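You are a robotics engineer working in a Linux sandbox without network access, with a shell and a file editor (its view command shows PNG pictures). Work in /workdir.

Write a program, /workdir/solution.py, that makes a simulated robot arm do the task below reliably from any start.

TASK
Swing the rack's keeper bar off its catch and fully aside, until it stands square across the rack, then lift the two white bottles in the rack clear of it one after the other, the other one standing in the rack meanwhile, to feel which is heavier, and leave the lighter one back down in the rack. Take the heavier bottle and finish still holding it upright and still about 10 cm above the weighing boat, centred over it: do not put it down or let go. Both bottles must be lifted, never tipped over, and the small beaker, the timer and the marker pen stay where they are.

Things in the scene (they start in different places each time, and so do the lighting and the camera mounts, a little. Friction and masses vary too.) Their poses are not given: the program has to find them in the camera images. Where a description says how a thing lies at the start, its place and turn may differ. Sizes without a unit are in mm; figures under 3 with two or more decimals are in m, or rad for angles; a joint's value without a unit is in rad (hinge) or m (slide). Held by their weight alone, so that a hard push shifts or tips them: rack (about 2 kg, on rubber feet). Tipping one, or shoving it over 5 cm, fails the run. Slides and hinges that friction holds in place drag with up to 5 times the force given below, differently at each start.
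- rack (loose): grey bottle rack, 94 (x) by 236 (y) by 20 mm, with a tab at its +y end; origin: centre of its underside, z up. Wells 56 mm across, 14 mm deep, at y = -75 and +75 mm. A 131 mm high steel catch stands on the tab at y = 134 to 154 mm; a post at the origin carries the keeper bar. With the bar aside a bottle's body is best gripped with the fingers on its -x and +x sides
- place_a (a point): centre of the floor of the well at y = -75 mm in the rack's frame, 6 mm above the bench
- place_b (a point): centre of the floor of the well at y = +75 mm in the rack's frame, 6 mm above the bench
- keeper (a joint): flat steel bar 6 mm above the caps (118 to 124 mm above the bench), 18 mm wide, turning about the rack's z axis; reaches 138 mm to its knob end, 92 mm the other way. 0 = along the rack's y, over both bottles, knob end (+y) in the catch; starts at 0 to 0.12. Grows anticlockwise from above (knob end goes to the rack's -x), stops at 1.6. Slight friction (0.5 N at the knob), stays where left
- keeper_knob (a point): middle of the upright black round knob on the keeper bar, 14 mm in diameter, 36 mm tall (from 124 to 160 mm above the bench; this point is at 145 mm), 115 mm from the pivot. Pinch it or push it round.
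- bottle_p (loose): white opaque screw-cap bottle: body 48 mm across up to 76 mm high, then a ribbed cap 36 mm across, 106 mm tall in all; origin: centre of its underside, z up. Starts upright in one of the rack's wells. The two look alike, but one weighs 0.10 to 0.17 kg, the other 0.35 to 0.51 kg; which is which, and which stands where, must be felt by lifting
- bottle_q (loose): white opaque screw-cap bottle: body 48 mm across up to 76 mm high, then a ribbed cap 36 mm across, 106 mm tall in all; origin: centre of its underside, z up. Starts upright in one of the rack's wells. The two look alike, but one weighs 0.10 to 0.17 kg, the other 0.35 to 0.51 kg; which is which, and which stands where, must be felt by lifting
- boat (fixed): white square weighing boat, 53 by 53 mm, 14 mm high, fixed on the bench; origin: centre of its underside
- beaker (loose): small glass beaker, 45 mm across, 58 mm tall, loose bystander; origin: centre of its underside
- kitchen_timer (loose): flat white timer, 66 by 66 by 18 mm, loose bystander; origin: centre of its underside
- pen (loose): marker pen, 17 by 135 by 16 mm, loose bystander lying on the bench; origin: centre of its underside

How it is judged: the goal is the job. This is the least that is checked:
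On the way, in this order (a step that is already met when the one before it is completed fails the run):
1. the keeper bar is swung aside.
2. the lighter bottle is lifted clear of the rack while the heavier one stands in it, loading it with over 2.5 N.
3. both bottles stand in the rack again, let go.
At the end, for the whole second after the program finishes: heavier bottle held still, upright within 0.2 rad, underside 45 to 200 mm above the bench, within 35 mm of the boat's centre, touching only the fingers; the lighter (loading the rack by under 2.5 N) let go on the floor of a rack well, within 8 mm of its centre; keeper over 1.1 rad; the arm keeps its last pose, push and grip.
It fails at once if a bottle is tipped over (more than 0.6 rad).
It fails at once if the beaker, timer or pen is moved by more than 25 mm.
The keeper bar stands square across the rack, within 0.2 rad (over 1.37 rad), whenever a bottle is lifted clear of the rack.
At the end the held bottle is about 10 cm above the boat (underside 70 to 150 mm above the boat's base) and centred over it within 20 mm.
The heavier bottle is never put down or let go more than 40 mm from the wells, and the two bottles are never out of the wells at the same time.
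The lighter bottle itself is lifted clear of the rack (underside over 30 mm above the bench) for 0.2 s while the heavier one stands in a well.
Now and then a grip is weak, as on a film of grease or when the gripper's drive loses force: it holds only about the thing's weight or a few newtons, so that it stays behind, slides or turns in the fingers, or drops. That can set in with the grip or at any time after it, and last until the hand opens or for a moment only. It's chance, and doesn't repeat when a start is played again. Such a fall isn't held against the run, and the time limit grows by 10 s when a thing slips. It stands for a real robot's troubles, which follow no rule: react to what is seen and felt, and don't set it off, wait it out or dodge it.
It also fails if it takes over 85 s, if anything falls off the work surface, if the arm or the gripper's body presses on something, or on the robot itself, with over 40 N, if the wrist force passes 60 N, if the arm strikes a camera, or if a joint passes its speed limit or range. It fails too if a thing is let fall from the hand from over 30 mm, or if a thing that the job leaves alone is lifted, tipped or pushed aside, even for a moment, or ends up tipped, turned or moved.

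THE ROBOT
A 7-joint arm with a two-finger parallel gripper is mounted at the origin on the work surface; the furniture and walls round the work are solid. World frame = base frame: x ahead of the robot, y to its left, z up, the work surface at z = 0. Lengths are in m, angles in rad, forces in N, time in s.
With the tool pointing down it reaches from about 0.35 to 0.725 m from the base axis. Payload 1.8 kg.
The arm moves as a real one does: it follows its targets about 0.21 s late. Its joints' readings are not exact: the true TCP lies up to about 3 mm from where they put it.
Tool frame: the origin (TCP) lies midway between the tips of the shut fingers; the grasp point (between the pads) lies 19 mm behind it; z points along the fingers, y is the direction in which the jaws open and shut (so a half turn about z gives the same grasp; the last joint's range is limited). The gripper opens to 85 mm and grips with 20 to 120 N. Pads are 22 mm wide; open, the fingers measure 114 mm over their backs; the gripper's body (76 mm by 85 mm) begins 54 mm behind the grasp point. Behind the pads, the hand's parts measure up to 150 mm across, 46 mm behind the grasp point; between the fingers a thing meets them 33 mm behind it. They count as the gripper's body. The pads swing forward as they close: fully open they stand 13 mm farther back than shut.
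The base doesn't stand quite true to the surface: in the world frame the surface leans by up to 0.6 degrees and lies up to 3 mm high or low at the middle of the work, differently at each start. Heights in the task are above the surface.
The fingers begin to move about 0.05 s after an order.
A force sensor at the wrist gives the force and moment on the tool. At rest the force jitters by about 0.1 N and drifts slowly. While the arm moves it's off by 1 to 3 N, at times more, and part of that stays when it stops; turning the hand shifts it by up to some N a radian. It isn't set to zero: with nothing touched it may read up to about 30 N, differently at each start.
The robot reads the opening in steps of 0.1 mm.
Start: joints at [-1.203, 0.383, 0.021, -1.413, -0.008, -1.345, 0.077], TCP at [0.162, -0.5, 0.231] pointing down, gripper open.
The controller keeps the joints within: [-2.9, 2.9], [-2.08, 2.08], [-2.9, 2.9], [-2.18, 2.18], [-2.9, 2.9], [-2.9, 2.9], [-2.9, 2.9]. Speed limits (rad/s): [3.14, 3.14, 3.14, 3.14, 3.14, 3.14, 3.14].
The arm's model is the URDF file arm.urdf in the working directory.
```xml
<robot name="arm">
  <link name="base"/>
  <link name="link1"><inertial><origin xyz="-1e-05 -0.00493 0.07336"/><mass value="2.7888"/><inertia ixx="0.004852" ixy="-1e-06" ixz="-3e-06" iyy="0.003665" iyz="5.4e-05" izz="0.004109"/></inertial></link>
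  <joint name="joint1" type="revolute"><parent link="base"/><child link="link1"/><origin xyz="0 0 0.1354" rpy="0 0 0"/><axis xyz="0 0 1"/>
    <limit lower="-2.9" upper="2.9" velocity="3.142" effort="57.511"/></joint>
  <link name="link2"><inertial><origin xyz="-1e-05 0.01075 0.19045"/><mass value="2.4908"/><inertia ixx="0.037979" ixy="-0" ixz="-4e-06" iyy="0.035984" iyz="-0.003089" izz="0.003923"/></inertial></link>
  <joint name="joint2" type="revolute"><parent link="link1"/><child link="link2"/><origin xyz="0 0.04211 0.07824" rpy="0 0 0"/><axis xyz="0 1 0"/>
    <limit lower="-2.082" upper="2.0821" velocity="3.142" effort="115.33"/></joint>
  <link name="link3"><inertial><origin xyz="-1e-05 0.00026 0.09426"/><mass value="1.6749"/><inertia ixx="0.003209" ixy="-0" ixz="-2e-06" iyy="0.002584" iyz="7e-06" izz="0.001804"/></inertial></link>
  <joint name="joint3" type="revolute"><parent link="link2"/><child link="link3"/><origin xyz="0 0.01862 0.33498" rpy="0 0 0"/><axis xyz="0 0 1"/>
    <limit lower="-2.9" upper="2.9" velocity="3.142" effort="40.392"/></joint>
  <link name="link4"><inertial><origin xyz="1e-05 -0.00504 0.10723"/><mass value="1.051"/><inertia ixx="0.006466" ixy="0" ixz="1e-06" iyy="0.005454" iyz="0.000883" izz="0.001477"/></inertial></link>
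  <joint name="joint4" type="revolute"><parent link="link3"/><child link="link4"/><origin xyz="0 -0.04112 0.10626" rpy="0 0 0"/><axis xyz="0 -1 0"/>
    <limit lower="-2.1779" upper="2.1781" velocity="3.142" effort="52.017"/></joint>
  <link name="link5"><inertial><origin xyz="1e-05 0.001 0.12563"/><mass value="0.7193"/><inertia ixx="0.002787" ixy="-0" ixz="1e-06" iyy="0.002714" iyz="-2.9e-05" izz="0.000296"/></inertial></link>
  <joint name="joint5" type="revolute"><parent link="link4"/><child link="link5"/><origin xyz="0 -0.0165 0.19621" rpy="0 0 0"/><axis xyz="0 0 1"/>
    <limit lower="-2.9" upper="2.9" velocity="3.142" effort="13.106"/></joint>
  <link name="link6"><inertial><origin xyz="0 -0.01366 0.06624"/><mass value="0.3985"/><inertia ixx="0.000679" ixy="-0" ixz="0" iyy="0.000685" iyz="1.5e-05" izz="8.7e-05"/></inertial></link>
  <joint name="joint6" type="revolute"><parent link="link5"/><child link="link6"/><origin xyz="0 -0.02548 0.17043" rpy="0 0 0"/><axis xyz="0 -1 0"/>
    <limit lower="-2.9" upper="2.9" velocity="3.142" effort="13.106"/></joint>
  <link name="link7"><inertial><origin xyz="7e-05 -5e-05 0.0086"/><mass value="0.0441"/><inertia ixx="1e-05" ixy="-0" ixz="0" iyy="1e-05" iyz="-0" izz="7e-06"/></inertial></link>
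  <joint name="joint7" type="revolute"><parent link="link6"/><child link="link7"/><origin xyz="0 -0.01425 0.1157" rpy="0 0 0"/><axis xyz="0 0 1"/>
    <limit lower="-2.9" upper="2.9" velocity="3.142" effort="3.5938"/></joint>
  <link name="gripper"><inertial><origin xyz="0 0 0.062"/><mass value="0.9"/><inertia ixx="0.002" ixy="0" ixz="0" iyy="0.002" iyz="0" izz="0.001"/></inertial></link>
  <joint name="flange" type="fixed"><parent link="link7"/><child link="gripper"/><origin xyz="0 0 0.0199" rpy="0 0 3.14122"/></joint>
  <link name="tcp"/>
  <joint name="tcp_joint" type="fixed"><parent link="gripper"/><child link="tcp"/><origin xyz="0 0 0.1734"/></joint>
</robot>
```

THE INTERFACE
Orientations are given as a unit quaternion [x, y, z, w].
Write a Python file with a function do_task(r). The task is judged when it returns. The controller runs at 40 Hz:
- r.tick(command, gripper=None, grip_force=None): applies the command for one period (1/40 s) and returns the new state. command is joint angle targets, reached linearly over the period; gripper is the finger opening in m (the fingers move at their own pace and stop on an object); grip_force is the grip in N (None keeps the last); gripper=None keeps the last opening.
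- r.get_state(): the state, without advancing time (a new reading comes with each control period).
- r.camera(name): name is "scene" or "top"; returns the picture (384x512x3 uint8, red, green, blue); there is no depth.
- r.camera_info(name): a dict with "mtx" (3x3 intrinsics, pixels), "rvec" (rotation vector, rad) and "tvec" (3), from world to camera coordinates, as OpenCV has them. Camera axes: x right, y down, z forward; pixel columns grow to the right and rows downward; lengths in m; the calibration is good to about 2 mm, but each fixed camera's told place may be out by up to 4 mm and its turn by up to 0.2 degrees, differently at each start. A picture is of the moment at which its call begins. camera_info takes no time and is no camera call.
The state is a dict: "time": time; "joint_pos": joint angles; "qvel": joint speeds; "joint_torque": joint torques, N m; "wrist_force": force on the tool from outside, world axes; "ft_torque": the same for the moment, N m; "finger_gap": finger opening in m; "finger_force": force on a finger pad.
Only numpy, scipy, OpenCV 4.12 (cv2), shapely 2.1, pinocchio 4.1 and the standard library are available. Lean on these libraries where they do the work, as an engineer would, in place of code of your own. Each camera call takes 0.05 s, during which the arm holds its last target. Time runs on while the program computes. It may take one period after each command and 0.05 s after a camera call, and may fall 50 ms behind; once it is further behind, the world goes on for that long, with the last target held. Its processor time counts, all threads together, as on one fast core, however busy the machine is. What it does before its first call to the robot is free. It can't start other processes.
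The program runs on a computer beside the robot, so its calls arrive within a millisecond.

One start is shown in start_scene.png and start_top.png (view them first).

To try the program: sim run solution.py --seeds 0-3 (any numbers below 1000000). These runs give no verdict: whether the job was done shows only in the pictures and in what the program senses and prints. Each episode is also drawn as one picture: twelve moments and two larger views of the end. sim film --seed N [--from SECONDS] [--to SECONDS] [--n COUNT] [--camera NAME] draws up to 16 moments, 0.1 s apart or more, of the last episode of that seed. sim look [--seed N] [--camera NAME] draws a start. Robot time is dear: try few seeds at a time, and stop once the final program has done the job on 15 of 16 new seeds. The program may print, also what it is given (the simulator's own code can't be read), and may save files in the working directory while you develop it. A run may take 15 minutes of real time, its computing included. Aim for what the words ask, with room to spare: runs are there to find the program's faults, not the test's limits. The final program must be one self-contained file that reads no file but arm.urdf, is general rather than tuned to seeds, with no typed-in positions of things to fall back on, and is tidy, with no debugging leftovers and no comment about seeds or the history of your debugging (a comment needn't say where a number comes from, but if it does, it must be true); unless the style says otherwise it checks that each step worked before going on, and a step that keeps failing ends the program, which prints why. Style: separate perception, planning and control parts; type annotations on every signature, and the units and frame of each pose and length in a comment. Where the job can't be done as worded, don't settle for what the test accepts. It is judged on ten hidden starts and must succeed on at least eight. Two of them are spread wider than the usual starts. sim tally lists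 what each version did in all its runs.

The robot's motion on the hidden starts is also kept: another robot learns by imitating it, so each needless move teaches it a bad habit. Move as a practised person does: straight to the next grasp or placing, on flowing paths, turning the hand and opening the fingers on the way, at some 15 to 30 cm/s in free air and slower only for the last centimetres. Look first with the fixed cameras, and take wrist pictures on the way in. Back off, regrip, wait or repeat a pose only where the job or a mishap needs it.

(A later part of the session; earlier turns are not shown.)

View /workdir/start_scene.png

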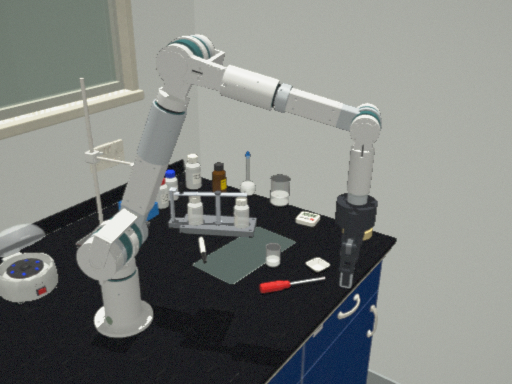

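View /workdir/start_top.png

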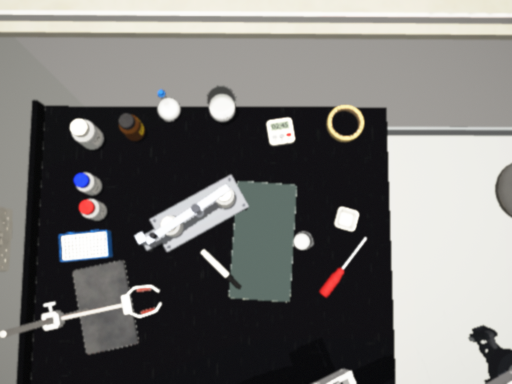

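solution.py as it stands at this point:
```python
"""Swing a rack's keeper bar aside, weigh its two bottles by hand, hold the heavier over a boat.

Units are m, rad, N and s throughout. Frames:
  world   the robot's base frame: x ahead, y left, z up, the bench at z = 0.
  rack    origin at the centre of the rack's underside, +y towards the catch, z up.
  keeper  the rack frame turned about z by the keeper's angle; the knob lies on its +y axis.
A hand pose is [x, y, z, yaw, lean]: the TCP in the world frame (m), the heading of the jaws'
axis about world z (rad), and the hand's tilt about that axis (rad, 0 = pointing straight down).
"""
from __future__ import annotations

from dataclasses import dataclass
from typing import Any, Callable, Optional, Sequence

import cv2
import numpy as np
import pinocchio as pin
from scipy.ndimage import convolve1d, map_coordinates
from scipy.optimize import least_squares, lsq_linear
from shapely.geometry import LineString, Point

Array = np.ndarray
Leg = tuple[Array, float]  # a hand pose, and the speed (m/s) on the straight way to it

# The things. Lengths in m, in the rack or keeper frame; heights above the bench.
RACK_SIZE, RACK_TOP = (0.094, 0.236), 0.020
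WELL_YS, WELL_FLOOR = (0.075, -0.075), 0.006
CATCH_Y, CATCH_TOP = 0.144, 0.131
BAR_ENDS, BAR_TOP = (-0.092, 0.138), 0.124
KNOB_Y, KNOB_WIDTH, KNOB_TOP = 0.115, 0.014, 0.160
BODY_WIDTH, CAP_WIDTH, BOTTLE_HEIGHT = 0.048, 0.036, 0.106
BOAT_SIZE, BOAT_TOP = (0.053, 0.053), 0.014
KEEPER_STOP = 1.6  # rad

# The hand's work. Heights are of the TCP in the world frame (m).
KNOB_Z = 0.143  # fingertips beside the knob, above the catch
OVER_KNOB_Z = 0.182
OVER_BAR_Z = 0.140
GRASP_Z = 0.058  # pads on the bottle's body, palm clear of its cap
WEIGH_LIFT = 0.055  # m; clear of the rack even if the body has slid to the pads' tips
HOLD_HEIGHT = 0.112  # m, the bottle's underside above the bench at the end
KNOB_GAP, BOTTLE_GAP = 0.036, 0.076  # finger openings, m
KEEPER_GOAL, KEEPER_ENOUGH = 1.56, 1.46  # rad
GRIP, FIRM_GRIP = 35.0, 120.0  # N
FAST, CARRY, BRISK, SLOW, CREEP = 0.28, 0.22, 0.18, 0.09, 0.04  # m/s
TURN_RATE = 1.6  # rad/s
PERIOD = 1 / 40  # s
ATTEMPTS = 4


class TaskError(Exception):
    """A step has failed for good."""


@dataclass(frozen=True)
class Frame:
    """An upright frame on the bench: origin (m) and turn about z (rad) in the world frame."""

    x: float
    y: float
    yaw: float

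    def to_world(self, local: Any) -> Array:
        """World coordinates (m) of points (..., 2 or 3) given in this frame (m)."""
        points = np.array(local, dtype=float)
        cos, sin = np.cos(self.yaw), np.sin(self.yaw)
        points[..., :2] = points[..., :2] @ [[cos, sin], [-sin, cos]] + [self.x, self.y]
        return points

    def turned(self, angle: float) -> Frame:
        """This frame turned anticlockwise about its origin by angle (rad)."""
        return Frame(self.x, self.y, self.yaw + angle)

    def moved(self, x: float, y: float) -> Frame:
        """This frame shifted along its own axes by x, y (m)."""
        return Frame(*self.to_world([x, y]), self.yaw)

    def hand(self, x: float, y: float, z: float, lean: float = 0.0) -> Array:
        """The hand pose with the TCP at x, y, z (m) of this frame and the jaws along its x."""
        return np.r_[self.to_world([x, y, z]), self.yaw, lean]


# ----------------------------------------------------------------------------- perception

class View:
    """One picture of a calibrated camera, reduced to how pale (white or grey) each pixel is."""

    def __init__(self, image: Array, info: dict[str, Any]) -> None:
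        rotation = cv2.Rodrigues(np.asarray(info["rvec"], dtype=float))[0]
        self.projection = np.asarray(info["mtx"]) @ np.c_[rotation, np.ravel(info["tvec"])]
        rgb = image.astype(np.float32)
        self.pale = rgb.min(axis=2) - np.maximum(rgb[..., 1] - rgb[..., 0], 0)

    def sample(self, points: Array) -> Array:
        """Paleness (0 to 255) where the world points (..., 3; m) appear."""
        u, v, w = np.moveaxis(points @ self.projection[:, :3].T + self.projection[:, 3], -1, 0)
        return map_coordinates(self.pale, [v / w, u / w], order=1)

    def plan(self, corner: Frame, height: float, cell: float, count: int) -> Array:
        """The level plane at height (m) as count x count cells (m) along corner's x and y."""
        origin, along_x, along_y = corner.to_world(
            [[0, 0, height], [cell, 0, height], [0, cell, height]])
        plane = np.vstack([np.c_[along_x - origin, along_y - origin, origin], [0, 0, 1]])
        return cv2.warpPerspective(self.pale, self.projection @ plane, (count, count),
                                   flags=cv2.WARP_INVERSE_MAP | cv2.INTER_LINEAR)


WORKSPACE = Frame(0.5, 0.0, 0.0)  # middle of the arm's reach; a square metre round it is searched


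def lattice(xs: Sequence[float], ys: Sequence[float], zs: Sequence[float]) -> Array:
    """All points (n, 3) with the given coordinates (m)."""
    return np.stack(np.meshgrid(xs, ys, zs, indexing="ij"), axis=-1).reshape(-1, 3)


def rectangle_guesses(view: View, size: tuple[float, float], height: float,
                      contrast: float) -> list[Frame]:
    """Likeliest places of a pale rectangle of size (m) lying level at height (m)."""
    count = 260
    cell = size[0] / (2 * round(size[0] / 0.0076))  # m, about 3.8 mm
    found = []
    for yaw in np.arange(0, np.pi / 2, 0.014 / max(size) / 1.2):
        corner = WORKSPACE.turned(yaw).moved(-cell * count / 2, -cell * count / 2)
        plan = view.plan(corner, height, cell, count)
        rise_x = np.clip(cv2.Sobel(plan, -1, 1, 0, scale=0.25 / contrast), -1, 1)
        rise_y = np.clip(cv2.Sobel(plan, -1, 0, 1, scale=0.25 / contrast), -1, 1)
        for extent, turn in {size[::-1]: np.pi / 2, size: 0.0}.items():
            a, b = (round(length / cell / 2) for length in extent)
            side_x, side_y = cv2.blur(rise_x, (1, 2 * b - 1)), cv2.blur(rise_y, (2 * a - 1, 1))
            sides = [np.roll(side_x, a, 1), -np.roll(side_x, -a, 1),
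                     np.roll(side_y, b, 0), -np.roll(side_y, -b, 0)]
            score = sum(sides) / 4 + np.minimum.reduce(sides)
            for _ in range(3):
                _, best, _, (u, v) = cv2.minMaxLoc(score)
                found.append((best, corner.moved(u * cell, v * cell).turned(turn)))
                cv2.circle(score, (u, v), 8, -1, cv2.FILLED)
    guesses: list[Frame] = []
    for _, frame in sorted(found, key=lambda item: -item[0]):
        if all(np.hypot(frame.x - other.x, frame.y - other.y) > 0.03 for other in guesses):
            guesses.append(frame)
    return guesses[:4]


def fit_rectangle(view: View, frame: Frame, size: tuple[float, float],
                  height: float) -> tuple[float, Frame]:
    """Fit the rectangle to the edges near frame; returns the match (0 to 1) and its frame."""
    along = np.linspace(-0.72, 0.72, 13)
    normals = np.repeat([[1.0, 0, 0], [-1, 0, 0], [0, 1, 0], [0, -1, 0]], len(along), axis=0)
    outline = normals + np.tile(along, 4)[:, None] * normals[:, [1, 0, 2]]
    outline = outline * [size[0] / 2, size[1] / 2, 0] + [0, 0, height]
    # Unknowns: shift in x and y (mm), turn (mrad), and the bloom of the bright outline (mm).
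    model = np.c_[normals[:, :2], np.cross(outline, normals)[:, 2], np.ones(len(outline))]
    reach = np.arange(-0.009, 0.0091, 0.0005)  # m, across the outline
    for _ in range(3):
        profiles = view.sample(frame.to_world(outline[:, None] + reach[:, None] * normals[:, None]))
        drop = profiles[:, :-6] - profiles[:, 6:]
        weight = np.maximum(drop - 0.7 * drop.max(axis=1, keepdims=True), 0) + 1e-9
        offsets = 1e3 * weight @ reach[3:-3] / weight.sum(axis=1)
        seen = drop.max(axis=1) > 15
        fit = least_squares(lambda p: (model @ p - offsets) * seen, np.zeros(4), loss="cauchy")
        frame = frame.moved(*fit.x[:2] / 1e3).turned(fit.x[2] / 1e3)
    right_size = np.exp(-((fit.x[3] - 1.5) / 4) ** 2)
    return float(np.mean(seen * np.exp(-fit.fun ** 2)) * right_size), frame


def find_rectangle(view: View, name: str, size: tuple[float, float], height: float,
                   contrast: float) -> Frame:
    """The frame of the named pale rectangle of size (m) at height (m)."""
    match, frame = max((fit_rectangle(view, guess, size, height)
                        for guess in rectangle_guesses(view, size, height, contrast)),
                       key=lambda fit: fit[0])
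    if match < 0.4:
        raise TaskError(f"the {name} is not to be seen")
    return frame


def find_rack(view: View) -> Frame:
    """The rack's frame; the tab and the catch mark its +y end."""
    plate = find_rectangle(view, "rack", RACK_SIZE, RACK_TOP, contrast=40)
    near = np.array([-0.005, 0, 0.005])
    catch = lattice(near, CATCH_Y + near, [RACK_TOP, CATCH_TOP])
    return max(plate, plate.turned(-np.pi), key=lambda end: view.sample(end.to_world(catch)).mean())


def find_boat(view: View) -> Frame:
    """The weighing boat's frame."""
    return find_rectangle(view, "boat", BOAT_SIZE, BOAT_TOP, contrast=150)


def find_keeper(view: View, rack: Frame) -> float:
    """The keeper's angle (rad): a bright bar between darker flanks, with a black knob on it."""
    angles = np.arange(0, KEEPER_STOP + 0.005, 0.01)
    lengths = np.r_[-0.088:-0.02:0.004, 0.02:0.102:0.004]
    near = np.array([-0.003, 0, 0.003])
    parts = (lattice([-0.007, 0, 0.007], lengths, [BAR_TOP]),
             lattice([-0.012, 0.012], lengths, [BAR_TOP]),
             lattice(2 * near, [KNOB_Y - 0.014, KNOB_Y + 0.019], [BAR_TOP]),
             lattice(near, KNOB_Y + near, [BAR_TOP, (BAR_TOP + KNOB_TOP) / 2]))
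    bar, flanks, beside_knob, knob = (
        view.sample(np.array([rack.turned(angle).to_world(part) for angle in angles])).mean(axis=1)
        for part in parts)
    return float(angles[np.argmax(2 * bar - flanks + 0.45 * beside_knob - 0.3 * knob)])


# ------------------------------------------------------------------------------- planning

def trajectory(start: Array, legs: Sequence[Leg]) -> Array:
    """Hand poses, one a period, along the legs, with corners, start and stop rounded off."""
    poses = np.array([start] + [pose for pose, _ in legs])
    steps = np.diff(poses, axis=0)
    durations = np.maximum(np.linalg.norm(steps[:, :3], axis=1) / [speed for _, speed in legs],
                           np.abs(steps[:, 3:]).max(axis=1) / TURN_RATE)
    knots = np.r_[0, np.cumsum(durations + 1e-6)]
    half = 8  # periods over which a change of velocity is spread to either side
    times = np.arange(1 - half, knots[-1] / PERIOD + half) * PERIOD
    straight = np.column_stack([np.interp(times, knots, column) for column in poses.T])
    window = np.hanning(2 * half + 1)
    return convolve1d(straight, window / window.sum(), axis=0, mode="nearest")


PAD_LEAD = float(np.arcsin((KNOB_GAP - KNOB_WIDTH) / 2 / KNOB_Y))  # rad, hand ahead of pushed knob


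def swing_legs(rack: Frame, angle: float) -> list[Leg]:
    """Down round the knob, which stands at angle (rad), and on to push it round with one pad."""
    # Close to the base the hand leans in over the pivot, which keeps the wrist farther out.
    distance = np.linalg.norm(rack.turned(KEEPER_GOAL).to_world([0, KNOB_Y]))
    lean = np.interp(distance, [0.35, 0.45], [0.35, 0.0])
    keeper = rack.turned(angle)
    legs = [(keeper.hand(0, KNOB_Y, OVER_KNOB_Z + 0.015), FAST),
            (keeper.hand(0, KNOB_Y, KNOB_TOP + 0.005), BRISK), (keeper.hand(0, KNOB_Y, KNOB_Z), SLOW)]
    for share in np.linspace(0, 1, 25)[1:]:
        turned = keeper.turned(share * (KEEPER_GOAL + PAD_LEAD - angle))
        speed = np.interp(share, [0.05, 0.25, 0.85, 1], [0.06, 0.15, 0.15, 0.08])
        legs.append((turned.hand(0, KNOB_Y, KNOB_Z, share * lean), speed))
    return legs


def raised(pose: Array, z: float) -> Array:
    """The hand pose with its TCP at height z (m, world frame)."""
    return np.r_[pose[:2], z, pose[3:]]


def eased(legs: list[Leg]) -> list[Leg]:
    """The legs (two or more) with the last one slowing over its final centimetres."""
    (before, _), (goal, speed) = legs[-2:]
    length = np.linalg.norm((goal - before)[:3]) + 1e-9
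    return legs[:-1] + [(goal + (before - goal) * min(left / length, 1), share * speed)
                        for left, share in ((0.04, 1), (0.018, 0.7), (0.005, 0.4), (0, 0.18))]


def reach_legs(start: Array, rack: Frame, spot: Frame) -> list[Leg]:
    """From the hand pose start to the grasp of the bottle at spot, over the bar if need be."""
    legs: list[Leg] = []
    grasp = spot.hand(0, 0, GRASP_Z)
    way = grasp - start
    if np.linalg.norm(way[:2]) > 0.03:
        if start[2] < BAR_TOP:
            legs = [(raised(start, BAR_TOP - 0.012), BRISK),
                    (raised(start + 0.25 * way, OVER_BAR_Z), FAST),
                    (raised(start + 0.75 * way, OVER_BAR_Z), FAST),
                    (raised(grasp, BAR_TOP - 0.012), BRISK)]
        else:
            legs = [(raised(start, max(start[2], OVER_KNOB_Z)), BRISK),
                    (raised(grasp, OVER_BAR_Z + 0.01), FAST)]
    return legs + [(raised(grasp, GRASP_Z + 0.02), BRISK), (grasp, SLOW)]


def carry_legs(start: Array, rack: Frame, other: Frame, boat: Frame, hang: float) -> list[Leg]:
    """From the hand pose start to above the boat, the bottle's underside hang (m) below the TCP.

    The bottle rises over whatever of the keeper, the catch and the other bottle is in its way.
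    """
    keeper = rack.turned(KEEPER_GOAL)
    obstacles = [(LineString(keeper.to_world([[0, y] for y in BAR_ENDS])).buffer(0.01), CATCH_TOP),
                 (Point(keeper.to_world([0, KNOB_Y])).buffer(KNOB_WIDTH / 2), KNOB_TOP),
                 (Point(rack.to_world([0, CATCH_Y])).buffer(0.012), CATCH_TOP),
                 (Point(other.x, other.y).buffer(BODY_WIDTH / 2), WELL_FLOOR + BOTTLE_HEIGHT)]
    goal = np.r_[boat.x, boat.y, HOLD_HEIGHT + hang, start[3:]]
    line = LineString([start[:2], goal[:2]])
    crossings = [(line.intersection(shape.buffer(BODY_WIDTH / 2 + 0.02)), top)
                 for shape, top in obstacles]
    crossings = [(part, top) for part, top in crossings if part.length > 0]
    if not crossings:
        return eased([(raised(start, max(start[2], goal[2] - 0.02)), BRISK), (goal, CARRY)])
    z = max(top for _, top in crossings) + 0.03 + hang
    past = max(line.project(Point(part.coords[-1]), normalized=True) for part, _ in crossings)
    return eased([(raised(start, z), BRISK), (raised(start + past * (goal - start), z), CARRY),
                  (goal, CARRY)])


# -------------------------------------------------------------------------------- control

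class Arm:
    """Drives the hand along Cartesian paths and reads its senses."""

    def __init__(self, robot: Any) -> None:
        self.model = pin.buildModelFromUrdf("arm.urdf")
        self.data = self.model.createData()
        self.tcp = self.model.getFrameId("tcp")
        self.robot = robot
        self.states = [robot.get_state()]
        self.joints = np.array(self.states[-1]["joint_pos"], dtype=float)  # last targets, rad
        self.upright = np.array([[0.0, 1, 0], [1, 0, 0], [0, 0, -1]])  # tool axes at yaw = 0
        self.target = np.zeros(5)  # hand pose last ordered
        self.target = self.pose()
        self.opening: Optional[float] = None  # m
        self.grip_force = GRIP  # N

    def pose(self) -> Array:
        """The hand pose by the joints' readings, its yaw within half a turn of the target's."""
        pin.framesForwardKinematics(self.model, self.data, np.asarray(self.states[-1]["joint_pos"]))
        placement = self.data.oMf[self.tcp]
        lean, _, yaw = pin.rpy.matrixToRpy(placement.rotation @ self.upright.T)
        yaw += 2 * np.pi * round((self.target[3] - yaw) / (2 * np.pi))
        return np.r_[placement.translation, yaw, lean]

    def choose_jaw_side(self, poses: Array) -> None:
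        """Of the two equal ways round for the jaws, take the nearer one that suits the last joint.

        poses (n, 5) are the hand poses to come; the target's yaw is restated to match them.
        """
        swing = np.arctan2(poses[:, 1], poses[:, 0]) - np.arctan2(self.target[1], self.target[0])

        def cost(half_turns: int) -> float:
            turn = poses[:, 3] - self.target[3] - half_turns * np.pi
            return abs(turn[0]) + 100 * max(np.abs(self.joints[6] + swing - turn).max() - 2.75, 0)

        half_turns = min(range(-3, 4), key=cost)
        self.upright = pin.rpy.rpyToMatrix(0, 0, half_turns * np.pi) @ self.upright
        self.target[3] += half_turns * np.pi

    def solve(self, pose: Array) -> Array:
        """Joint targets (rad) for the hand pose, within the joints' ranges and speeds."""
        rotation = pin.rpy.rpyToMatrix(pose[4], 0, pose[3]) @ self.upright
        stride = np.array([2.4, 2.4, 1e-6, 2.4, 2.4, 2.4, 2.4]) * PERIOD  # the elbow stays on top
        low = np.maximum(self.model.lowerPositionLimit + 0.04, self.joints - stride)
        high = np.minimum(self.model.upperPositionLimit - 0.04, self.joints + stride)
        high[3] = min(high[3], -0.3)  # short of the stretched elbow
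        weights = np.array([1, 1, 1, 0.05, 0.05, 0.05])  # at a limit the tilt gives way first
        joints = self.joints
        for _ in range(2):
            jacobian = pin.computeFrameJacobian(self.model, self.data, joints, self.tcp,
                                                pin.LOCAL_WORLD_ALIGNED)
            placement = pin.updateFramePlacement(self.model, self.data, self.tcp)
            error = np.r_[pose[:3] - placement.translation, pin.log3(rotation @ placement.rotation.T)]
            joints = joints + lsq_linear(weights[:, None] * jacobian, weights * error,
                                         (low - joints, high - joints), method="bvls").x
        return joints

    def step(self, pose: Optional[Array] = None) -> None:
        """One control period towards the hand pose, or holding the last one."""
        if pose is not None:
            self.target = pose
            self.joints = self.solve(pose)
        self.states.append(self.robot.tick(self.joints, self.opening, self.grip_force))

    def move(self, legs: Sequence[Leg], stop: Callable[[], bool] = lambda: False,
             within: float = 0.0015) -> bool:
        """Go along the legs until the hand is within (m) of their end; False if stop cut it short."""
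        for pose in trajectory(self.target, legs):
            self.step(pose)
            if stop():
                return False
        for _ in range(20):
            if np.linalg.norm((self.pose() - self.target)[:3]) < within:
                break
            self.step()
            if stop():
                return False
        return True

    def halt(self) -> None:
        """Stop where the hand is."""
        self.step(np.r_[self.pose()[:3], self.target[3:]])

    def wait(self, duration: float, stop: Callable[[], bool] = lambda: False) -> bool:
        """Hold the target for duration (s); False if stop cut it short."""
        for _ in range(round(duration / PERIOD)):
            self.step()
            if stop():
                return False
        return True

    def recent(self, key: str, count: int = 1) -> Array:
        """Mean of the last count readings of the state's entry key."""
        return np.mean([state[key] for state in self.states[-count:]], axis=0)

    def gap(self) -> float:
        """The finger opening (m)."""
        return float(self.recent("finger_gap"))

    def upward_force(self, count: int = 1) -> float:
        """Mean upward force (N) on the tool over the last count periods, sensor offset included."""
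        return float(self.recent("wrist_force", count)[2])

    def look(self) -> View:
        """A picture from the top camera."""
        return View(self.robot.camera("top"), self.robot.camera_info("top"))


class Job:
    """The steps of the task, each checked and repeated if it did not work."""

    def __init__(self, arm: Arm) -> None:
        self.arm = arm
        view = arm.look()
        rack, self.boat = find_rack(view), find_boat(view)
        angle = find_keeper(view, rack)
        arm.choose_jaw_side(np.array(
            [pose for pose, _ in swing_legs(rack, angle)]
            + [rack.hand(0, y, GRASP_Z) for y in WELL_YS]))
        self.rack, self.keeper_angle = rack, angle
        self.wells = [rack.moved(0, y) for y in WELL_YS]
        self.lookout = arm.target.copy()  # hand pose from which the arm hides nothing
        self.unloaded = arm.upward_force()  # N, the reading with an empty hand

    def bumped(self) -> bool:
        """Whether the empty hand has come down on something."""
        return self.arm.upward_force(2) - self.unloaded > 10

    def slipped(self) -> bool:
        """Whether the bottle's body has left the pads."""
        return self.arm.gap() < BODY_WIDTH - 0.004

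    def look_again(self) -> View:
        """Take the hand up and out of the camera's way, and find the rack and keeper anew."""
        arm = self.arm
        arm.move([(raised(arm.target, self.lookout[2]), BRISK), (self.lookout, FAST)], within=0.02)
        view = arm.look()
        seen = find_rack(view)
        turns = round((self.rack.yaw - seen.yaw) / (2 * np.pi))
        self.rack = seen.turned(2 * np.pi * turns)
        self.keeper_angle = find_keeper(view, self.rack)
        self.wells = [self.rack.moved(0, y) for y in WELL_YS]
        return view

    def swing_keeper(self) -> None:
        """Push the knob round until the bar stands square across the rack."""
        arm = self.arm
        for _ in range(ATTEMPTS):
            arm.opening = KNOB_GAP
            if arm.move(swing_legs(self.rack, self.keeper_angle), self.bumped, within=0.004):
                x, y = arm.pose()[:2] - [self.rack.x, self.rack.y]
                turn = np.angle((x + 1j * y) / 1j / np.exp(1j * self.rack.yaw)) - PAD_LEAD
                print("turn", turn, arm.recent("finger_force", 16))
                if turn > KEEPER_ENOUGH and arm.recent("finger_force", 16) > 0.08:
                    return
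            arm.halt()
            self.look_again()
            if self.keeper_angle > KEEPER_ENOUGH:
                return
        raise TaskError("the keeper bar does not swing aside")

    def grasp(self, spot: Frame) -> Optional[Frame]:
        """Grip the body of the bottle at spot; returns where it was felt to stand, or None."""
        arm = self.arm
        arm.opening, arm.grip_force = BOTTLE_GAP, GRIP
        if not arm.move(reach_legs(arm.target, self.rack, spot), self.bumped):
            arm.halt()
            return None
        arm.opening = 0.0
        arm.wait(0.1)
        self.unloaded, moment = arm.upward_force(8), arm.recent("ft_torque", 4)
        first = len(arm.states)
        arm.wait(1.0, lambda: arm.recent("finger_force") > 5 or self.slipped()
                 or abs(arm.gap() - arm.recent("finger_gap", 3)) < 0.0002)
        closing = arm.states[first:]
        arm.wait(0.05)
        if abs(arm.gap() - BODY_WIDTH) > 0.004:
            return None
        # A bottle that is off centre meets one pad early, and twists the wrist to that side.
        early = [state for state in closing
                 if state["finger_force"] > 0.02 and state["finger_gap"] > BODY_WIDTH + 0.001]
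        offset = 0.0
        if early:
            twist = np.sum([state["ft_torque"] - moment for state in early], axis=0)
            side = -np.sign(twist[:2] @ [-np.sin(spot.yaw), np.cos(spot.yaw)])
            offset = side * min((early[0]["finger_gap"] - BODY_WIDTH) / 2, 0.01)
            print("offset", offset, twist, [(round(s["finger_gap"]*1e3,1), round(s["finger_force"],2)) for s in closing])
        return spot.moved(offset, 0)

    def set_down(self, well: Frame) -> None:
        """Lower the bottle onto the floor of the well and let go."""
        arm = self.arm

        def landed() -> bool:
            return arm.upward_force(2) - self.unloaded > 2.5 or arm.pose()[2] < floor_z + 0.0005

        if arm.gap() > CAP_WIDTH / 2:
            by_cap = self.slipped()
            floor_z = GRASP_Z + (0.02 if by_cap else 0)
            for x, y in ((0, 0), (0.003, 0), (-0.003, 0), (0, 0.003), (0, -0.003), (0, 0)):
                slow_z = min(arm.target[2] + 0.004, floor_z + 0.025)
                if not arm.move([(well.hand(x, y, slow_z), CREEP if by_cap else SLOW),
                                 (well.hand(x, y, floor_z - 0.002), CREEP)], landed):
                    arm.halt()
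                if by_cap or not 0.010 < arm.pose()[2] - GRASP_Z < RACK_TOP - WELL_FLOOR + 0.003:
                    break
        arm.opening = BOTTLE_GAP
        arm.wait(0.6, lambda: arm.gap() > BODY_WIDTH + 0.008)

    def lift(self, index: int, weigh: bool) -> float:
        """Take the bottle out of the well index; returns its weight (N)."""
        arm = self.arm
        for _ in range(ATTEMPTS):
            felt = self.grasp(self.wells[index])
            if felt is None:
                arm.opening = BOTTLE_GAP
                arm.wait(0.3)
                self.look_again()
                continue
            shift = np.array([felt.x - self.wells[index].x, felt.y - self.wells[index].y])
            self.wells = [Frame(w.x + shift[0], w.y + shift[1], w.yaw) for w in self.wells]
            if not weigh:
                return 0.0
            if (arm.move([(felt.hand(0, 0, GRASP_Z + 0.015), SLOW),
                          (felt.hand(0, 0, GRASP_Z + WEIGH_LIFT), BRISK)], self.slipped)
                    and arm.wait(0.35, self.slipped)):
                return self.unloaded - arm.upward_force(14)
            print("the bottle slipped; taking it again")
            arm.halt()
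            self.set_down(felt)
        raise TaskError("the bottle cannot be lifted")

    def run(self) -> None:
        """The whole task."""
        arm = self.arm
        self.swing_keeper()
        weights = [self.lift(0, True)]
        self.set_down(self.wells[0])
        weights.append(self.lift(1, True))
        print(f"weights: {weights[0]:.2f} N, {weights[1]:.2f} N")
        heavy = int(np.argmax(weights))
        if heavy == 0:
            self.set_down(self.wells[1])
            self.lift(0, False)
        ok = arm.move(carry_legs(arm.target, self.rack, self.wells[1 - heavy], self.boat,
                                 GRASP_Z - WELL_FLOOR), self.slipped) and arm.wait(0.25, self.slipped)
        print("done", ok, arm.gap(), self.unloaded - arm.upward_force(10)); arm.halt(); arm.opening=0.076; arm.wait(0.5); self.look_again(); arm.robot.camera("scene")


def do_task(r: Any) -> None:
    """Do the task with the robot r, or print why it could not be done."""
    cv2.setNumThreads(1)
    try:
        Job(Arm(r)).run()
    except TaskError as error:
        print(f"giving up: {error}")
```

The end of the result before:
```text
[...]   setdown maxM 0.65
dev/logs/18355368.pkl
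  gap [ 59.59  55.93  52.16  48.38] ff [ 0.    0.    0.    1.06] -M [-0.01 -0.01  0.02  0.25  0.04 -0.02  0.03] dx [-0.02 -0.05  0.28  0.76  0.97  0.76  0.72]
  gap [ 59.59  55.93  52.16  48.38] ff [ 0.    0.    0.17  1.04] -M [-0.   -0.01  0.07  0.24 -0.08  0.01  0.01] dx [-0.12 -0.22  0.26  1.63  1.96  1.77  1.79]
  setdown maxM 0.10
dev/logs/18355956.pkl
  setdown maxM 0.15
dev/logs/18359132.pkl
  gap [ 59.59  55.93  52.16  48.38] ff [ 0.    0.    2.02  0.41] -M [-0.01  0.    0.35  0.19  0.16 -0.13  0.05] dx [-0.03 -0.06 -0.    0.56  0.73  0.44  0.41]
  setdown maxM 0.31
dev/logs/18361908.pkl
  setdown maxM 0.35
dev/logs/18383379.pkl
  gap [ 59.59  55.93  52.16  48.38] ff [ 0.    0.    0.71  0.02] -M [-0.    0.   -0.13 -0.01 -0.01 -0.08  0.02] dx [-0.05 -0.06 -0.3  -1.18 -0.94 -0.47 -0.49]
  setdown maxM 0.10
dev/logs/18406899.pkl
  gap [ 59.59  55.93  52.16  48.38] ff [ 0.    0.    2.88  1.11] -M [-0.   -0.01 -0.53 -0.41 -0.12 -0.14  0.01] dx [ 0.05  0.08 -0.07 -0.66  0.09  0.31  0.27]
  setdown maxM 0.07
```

```bash
cd /workdir; python - <<'E'
s=open('solution.py').read()
def rep(a,b):
    global s
    assert s.count(a)==1,a
    s=s.replace(a,b)
rep('''KEEPER_GOAL, KEEPER_ENOUGH = 1.56, 1.46  # rad
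''','''KEEPER_SQUARE, KEEPER_ENOUGH = np.pi / 2, 1.46  # rad
''')
rep("WEIGH_LIFT = 0.055  # m; clear of the rack even if the body has slid to the pads' tips","WEIGH_LIFT = 0.050  # m, from the well's floor")
rep("0.28, 0.22, 0.18, 0.09, 0.04  # m/s","0.28, 0.24, 0.18, 0.10, 0.045  # m/s")
rep('''    def sample(self, points: Array) -> Array:
        """Paleness (0 to 255) where the world points (..., 3; m) appear."""
        u, v, w = np.moveaxis(points @ self.projection[:, :3].T + self.projection[:, 3], -1, 0)
        return map_coordinates(self.pale, [v / w, u / w], order=1)
''','''    def pixels(self, points: Array) -> Array:
        """Columns and rows (..., 2) at which the world points (..., 3; m) appear."""
        rays = points @ self.projection[:, :3].T + self.projection[:, 3]
        return rays[..., :2] / rays[..., 2:]

    def locate(self, pixel: Array, height: float) -> Array:
        """World x, y (m) of what lies at height (m) and appears at the pixel (column, row)."""
        plane = self.projection @ [[1, 0, 0], [0, 1, 0], [0, 0, height], [0, 0, 1]]
        point = np.linalg.solve(plane, np.r_[pixel, 1])
        return point[:2] / point[2]

    def sample(self, points: Array) -> Array:
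        """Paleness (0 to 255) where the world points (..., 3; m) appear."""
        pixels = self.pixels(points)
        return map_coordinates(self.pale, [pixels[..., 1], pixels[..., 0]], order=1)

    def silhouette(self, points: Array) -> Array:
        """Mask of the pixels covered by the convex hull of the world points (n, 3; m)."""
        hull = cv2.convexHull(np.round(16 * self.pixels(points)).astype(np.int32))
        return cv2.fillConvexPoly(np.zeros(self.pale.shape, np.uint8), hull, 1, shift=4) > 0
''')
rep("np.arange(0, np.pi / 2, 0.014 / max(size) / 1.2)","np.arange(0, np.pi / 2, 3 * cell / max(size))")
rep('''

# ------------------------------------------------------------------------------- planning
''','''

def find_fallen_bottle(before: View, now: View, rack: Frame, angle: float) -> Optional[Frame]:
    """Where a bottle stands that was not beside the rack before; None if nothing is new there.

    angle (rad) is the keeper's. The frame returned has the rack's turn.
    """
    plate = lattice([-0.05, 0.05], [-0.12, 0.16], [0, RACK_TOP])
    bar = lattice([-0.016, 0.016], np.add(BAR_ENDS, [-0.008, 0.008]), [BAR_TOP, KNOB_TOP])
    new = ((now.pale - before.pale > 45) & ~now.silhouette(rack.to_world(plate))
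           & ~now.silhouette(rack.turned(angle).to_world(bar)))
    new = cv2.morphologyEx(new.astype(np.uint8), cv2.MORPH_OPEN, np.ones((4, 4), np.uint8))
    _, labels, stats, centres = cv2.connectedComponentsWithStats(new)
    places = [now.locate(centre, BOTTLE_HEIGHT / 2) for centre in centres]
    blobs = [label for label in range(1, len(places))
             if stats[label, cv2.CC_STAT_AREA] > 50 and 0.3 < np.linalg.norm(places[label])
             and np.linalg.norm(places[label] - [WORKSPACE.x, WORKSPACE.y]) < 0.45]
    if not blobs:
        return None
    label = max(blobs, key=lambda blob: stats[blob, cv2.CC_STAT_AREA])
    blob = labels == label
    evidence = blob.astype(int) - (~blob & (now.pale < 80))
    turns = np.linspace(0, 2 * np.pi, 24, endpoint=False)
    bottle = np.vstack([np.c_[np.cos(turns) * width / 2, np.sin(turns) * width / 2, 0 * turns + z]
                        for width, z in ((BODY_WIDTH, 0), (BODY_WIDTH, BODY_HEIGHT),
                                         (CAP_WIDTH, BOTTLE_HEIGHT))])
    spot = Frame(*places[label], rack.yaw)
    for step in (0.008, 0.004, 0.002, 0.001):
        spot = max((spot.moved(step * i, step * j) for i in range(-2, 3) for j in range(-2, 3)),
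                   key=lambda frame: evidence[now.silhouette(frame.to_world(bottle))].sum())
    if now.silhouette(spot.to_world(bottle))[blob].mean() < 0.7:
        raise TaskError("the bottle slipped out of the hand and lies tipped over")
    return spot


# ------------------------------------------------------------------------------- planning
''')
rep("BODY_WIDTH, CAP_WIDTH, BOTTLE_HEIGHT = 0.048, 0.036, 0.106","BODY_WIDTH, BODY_HEIGHT, CAP_WIDTH, BOTTLE_HEIGHT = 0.048, 0.076, 0.036, 0.106")
rep("keeper.turned(share * (KEEPER_GOAL + PAD_LEAD - angle))","keeper.turned(share * (end - angle))")
rep("    keeper = rack.turned(angle)\n    legs","    end = KEEPER_SQUARE + PAD_LEAD + 0.04  # rad; the yielding arm trails its target by that much\n    keeper = rack.turned(angle)\n    legs")
s=s.replace("KEEPER_GOAL","KEEPER_SQUARE")
rep("def reach_legs(start: Array, rack: Frame, spot: Frame)","def reach_legs(start: Array, spot: Frame)")
rep("(raised(grasp, OVER_BAR_Z + 0.01), FAST)]","(raised(grasp, OVER_BAR_Z + 0.015), FAST)]")
rep('''    def look(self) -> View:''','''    def still(self) -> bool:
        """Whether the arm has been at rest for the last 0.2 s."""
        return bool(np.ptp([state["joint_pos"] for state in self.states[-8:]], axis=0).max() < 0.002)

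    def look(self) -> View:''')
s=s[:s.index("class Job:")]+'''class Job:
    """The steps of the task, each checked, and repeated if it did not work."""

    def __init__(self, arm: Arm) -> None:
        self.arm = arm
        self.first_view = arm.look()
        self.rack, self.boat = find_rack(self.first_view), find_boat(self.first_view)
        self.keeper_angle = find_keeper(self.first_view, self.rack)  # rad
        self.wells = [self.rack.moved(0, y) for y in WELL_YS]
        arm.choose_jaw_side(np.array([pose for pose, _ in swing_legs(self.rack, self.keeper_angle)]
                                     + [well.hand(0, 0, GRASP_Z) for well in self.wells]))
        self.lookout = arm.target.copy()  # hand pose in which the arm hides nothing
        self.unloaded = arm.upward_force()  # N, the reading with an empty hand
        self.gripped_gap = BODY_WIDTH  # m, the opening just after the last grip

    def bumped(self) -> bool:
        """Whether the empty hand has come down on something."""
        return self.arm.upward_force(2) - self.unloaded > 10

    def grip_failing(self) -> bool:
        """Whether the pads have lost force, or their gap has changed as under a sliding bottle."""
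        return bool(self.arm.recent("finger_force") < 0.75 * GRIP
                    or abs(self.arm.gap() - self.gripped_gap) > 0.0005)

    def off_body(self) -> bool:
        """Whether the bottle's body has left the pads."""
        return self.arm.gap() < BODY_WIDTH - 0.004

    def empty(self) -> bool:
        """Whether even the bottle's cap has left the pads."""
        return self.arm.gap() < CAP_WIDTH - 0.006

    def over(self, spot: Frame, within: float) -> bool:
        """Whether the hand is within (m) of the vertical through spot."""
        return bool(np.linalg.norm(self.arm.pose()[:2] - [spot.x, spot.y]) < within)

    def release(self) -> None:
        """Open the fingers until they are clear of a bottle."""
        self.arm.opening = BOTTLE_GAP
        self.arm.wait(0.8, lambda: self.arm.gap() > BODY_WIDTH + 0.008)

    def look_again(self) -> View:
        """Take the hand up and out of the camera's way, and find the rack and keeper anew."""
        arm = self.arm
        arm.halt()
        arm.move([(raised(arm.target, self.lookout[2]), BRISK), (self.lookout, FAST)], within=0.01)
        view = arm.look()
        seen = find_rack(view)
        self.rack = seen.turned(2 * np.pi * round((self.rack.yaw - seen.yaw) / (2 * np.pi)))
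        self.keeper_angle = find_keeper(view, self.rack)
        self.wells = [self.rack.moved(0, y) for y in WELL_YS]
        return view

    def swing_keeper(self) -> None:
        """Push the knob round until the bar stands square across the rack."""
        arm = self.arm
        arm.opening = KNOB_GAP
        for _ in range(ATTEMPTS):
            if arm.move(swing_legs(self.rack, self.keeper_angle), self.bumped, within=0.004):
                x, y = self.rack.to_local(arm.pose()[:2])
                still_pushing = arm.recent("finger_force", 16) > 0.08
                if still_pushing and np.arctan2(-x, y) - PAD_LEAD > KEEPER_ENOUGH:
                    return
            print("the keeper was not felt to come all the way round; looking at it")
            self.look_again()
            if self.keeper_angle > KEEPER_ENOUGH:
                return
        raise TaskError("the keeper bar does not swing aside")

    def grasp(self, spot: Frame) -> Optional[Frame]:
        """Grip the body of the bottle at spot; returns where it was felt to stand, or None."""
        arm = self.arm
        arm.opening, arm.grip_force = BOTTLE_GAP, GRIP
        if not arm.move(reach_legs(arm.target, spot), self.bumped):
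            arm.halt()
            return None
        arm.opening = 0.0
        arm.wait(0.1)  # the pads are still short of the bottle
        self.unloaded, moment = arm.upward_force(8), arm.recent("ft_torque", 4)
        first = len(arm.states)
        arm.wait(1.0, lambda: abs(arm.gap() - arm.recent("finger_gap", 2)) < 0.0002)
        self.gripped_gap = arm.gap()
        if abs(self.gripped_gap - BODY_WIDTH) > 0.004:
            self.release()
            return None
        # A bottle that is off centre meets one pad early, and twists the wrist to that side.
        early = [state for state in arm.states[first:]
                 if state["finger_force"] > 0.02 and state["finger_gap"] > BODY_WIDTH + 0.001]
        twist = sum((state["ft_torque"] - moment)[:2] @ [np.sin(spot.yaw), -np.cos(spot.yaw)]
                    for state in early)
        if abs(twist) < 0.04:
            return spot
        return spot.moved(np.sign(twist) * min((early[0]["finger_gap"] - BODY_WIDTH) / 2, 0.01), 0)

    def lower(self, spot: Frame, floor_z: float) -> float:
        """Lower the bottle at spot until it lands or the TCP is at floor_z (m, world frame).

        Returns by how much (m) the hand stopped short of that height.
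        """
        arm = self.arm

        def landed() -> bool:
            return arm.upward_force(2) - self.unloaded > 2.5 or arm.pose()[2] < floor_z + 0.0005

        arm.move([(spot.hand(0, 0, min(arm.target[2], floor_z + 0.028)), SLOW),
                  (spot.hand(0, 0, floor_z - 0.002), CREEP)], landed)
        arm.halt()
        return float(arm.target[2] - floor_z)

    def set_down(self, spot: Frame) -> None:
        """Stand the bottle at spot and let go; if it catches on a well's rim, feel for the well."""
        arm = self.arm
        shifts = [(0.0, 0.0)] + [(size * x, size * y) for size in (0.0035, 0.007)
                                 for x, y in ((1, 0), (-1, 0), (0, 1), (0, -1))]
        for x, y in shifts:
            if x or y:
                clear_z = GRASP_Z + RACK_TOP - WELL_FLOOR + 0.004
                arm.move([(raised(arm.target, clear_z), SLOW), (spot.hand(x, y, clear_z), CREEP)])
            if (self.empty()
                    or self.lower(spot.moved(x, y), GRASP_Z + (0.02 if self.off_body() else 0)) < 0.009
                    or self.grip_failing()):
                self.release()
                return
        raise TaskError("the bottle does not go back into its well")

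    def weigh(self, index: int) -> float:
        """Lift the bottle in the well index clear of the rack; returns its weight (N)."""
        arm = self.arm
        for _ in range(ATTEMPTS):
            felt = self.grasp(self.wells[index])
            if felt is None:
                print("the bottle was not where it was seen; looking again")
                self.look_again()
                continue
            shift = self.wells[index].to_local([felt.x, felt.y])
            self.wells = [well.moved(*shift) for well in self.wells]
            legs = [(felt.hand(0, 0, GRASP_Z + 0.015), SLOW),
                    (felt.hand(0, 0, GRASP_Z + WEIGH_LIFT), BRISK)]
            if arm.move(legs, self.grip_failing) and arm.wait(0.3, self.grip_failing):
                return self.unloaded - arm.upward_force(14)
            print("the grip is failing; taking the bottle anew")
            arm.halt()
            self.set_down(felt)
        raise TaskError("the bottle cannot be lifted")

    def take_heavier(self) -> tuple[int, bool]:
        """Weigh the bottles in turn; returns the heavier's well and whether it is in the hand."""
        weights: dict[int, float] = {}
        for index in (0, 1) * 2:
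            weights[index] = self.weigh(index)
            known = len(weights) == 2 and abs(weights[0] - weights[1]) > 0.8
            heavier = max(weights, key=weights.__getitem__)
            if not known or heavier != index:
                self.set_down(self.wells[index])
            if known:
                print(f"the bottles weigh {weights[0]:.1f} N and {weights[1]:.1f} N")
                return heavier, heavier == index
        raise TaskError("the bottles feel equally heavy")

    def carry(self, spot: Frame, other: Frame) -> bool:
        """Bring the bottle from spot to rest over the boat, past the bottle at other.

        False if the grip failed while still over spot, or the bottle fell.
        """
        arm = self.arm

        def go(hang: float, trouble: Callable[[], bool]) -> bool:
            if arm.move(carry_legs(arm.target, self.rack, other, self.boat, hang), trouble):
                arm.wait(1.0, lambda: trouble() or arm.still())
                return not trouble()
            return False

        def slipping() -> bool:
            if not self.grip_failing():
                return False
            if self.over(spot, 0.005):
                return True
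            arm.grip_force = FIRM_GRIP
            return self.off_body()

        if go(GRASP_Z - WELL_FLOOR, slipping):
            return True
        arm.halt()
        if self.over(spot, 0.01) or not arm.wait(0.3, self.empty):
            return False
        print("the bottle slid, and is held by its cap")
        return go((BODY_HEIGHT + BOTTLE_HEIGHT) / 2, self.empty)

    def deliver(self, index: int, in_hand: bool) -> None:
        """Take the bottle of the well index, unless it is in the hand, and hold it over the boat."""
        arm = self.arm
        spot = self.wells[index]
        for _ in range(ATTEMPTS):
            felt = spot if in_hand else self.grasp(spot)
            in_hand = False
            if felt is not None:
                if self.carry(felt, self.wells[1 - index]):
                    if self.unloaded - arm.upward_force(8) < 1.5:
                        raise TaskError("the bottle's weight is not felt over the boat")
                    return
                print("the grip failed; taking the bottle anew")
                spot = felt
                if self.over(spot, 0.01):
                    self.set_down(spot)
                    if arm.pose()[2] < BOTTLE_HEIGHT + 0.02:  # it went down between the fingers
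                        continue
            by_well = self.over(self.wells[index], 0.06)
            self.release()
            view = self.look_again()
            fallen = find_fallen_bottle(self.first_view, view, self.rack, self.keeper_angle)
            if fallen is None and not by_well:
                raise TaskError("the bottle slipped out of the hand and is nowhere to be seen")
            spot = fallen or self.wells[index]
        raise TaskError("the bottle keeps slipping out of the hand")


def do_task(r: Any) -> None:
    """Do the task with the robot r, or print why it could not be done."""
    cv2.setNumThreads(1)
    try:
        job = Job(Arm(r))
        job.swing_keeper()
        job.deliver(*job.take_heavier())
        print("holding the heavier bottle over the boat")
    except TaskError as error:
        print(f"giving up: {error}")
'''
rep('''    def turned(self''','''    def to_local(self, world: Any) -> Array:
        """Coordinates x, y (m) in this frame of the world point x, y (m)."""
        return Frame(0, 0, -self.yaw).to_world(np.subtract(world, [self.x, self.y]))

    def turned(self''')
s=s.replace("take_heavier","compare")
open('solution.py','w').write(s)
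E
python - <<'E'
import pickle,glob,numpy as np,solution as S,time
for f in '18355956 18355368 18361908 18359132 18383379 18406899'.split():
    p=pickle.load(open('dev/logs/%s.pklp'%f,'rb')); v0,v1=(S.View(*p[i][1:]) for i in (0,1)); b=S.find_rack(v1); t=time.time()
    try: print(S.find_fallen_bottle(v0,v1,b,S.find_keeper(v1,b)),S.find_boat(v0),time.time()-t)
    except S.TaskError as e: print(e)
for f in sorted(glob.glob('data/cap*')):
    d=pickle.load(open(f,'rb')); v=S.View(d['top'],d['top_info']); k=S.find_rack(v); b=S.find_boat(v)
    m=[round(S.fit_rectangle(v,g,S.BOAT_SIZE,S.BOAT_TOP)[0],2) for g in S.rectangle_guesses(v,S.BOAT_SIZE,S.BOAT_TOP,150)]
    n=[round(S.fit_rectangle(v,g,S.RACK_SIZE,S.RACK_TOP)[0],2) for g in S.rectangle_guesses(v,S.RACK_SIZE,S.RACK_TOP,40)]
    print(np.round([k.x,k.y,k.yaw,S.find_keeper(v,k),b.x,b.y],3),m,n)
E
```

```text
the bottle slipped out of the hand and lies tipped over
the bottle slipped out of the hand and lies tipped over
Frame(x=np.float64(0.5811686839852818), y=np.float64(-0.2528067660009861), yaw=np.float64(0.1221360536030348)) Frame(x=np.float64(0.6019967790072854), y=np.float64(-0.3263862127532031), yaw=np.float64(0.4412474067083498)) 0.1543285846710205
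Frame(x=np.float64(0.6455345063523779), y=np.float64(-0.2097980678120048), yaw=np.float64(-0.049031946612292376)) Frame(x=np.float64(0.6428549945435895), y=np.float64(-0.20196141854929409), yaw=np.float64(1.3927700000807053)) 0.14095330238342285
the bottle slipped out of the hand and lies tipped over
None Frame(x=np.float64(0.6371529218853912), y=np.float64(-0.21743894860714313), yaw=np.float64(1.57255321079417)) 0.05282950401306152
[ 0.563  0.013  0.251  0.1    0.622 -0.182] [0.94, 0.3, 0.21, 0.13] [0.78, 0.2, 0.11, 0.18]
[ 0.593  0.121  0.164  0.07   0.443 -0.205] [0.93, 0.29, 0.19, 0.25] [0.84, 0.15, 0.14, 0.2]
[ 0.473  0.049 -0.026  0.08   0.61  -0.171] [0.9, 0.3, 0.2] [0.73, 0.4, 0.43, 0.18]
[ 0.541  0.034 -0.197  0.01   0.594 -0.166] [0.9, 0.32, 0.19, 0.1] [0.62, 0.15, 0.1, 0.13]
[ 0.597 -0.011 -0.252  0.02   0.542 -0.279] [0.95, 0.29, 0.23] [0.75, 0.16, 0.23, 0.07]
[ 0.553  0.168 -0.162  0.     0.521 -0.16 ] [0.9, 0.31, 0.17, 0.15] [0.83, 0.03, 0.09, 0.08]
[ 0.556 -0.012 -0.125  0.06   0.452 -0.295] [0.79, 0.32, 0.16, 0.14] [0.82, 0.22, 0.35, 0.05]
[ 0.589  0.147 -0.081  0.04   0.688 -0.121] [0.89, 0.3, 0.18, 0.23] [0.83, 0.05, 0.11, 0.3]
[ 0.56   0.171  0.586  0.04   0.613 -0.307] [0.92, 0.28, 0.19, 0.14] [0.86, 0.16, 0.53, 0.15]
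[ 0.524 -0.074 -0.293  0.01   0.548 -0.274] [0.93, 0.35, 0.18, 0.13] [0.81, 0.08, 0.29, 0.14]
[ 0.543 -0.064 -0.684  0.07   0.657 -0.146] [0.91, 0.29, 0.2, 0.2] [0.81, 0.14, 0.13, 0.14]
[ 0.457  0.096 -0.462  0.01   0.599 -0.337] [0.92, 0.33, 0.2, 0.14] [0.63, 0.25, 0.15, 0.06]
[ 0.624  0.001 -0.073  0.03   0.418 -0.22 ] [0.92, 0.36, 0.18, 0.14] [0.76, 0.07, 0.11, 0.3]
[ 0.615 -0.006 -0.151  0.     0.49  -0.317] [0.94, 0.35, 0.18, 0.13] [0.76, 0.17, 0.08, 0.04]
[ 0.556  0.103  0.1    0.     0.65  -0.188] [0.93, 0.37, 0.16, 0.06] [0.66, 0.25, 0.11, 0.08]
[ 0.544  0.044 -0.049  0.1    0.643 -0.202] [0.93, 0.36, 0.21, 0.15] [0.74, 0.49, 0.23, 0.07]
[ 0.548  0.021 -0.638  0.09   0.593 -0.295] [0.92, 0.33, 0.13, 0.13] [0.81, 0.08, 0.01, 0.12]
[ 0.477  0.091  0.123  0.07   0.602 -0.326] [0.92, 0.28, 0.17, 0.14] [0.76, 0.07, 0.14, 0.1]
[ 0.534  0.12   0.056  0.06   0.504 -0.278] [0.93, 0.34, 0.17, 0.14] [0.7, 0.13, 0.02, 0.27]
[ 0.618  0.105 -0.059  0.07   0.637 -0.217] [0.92, 0.34, 0.17, 0.13] [0.8, 0.34, 0.1, 0.11]
```

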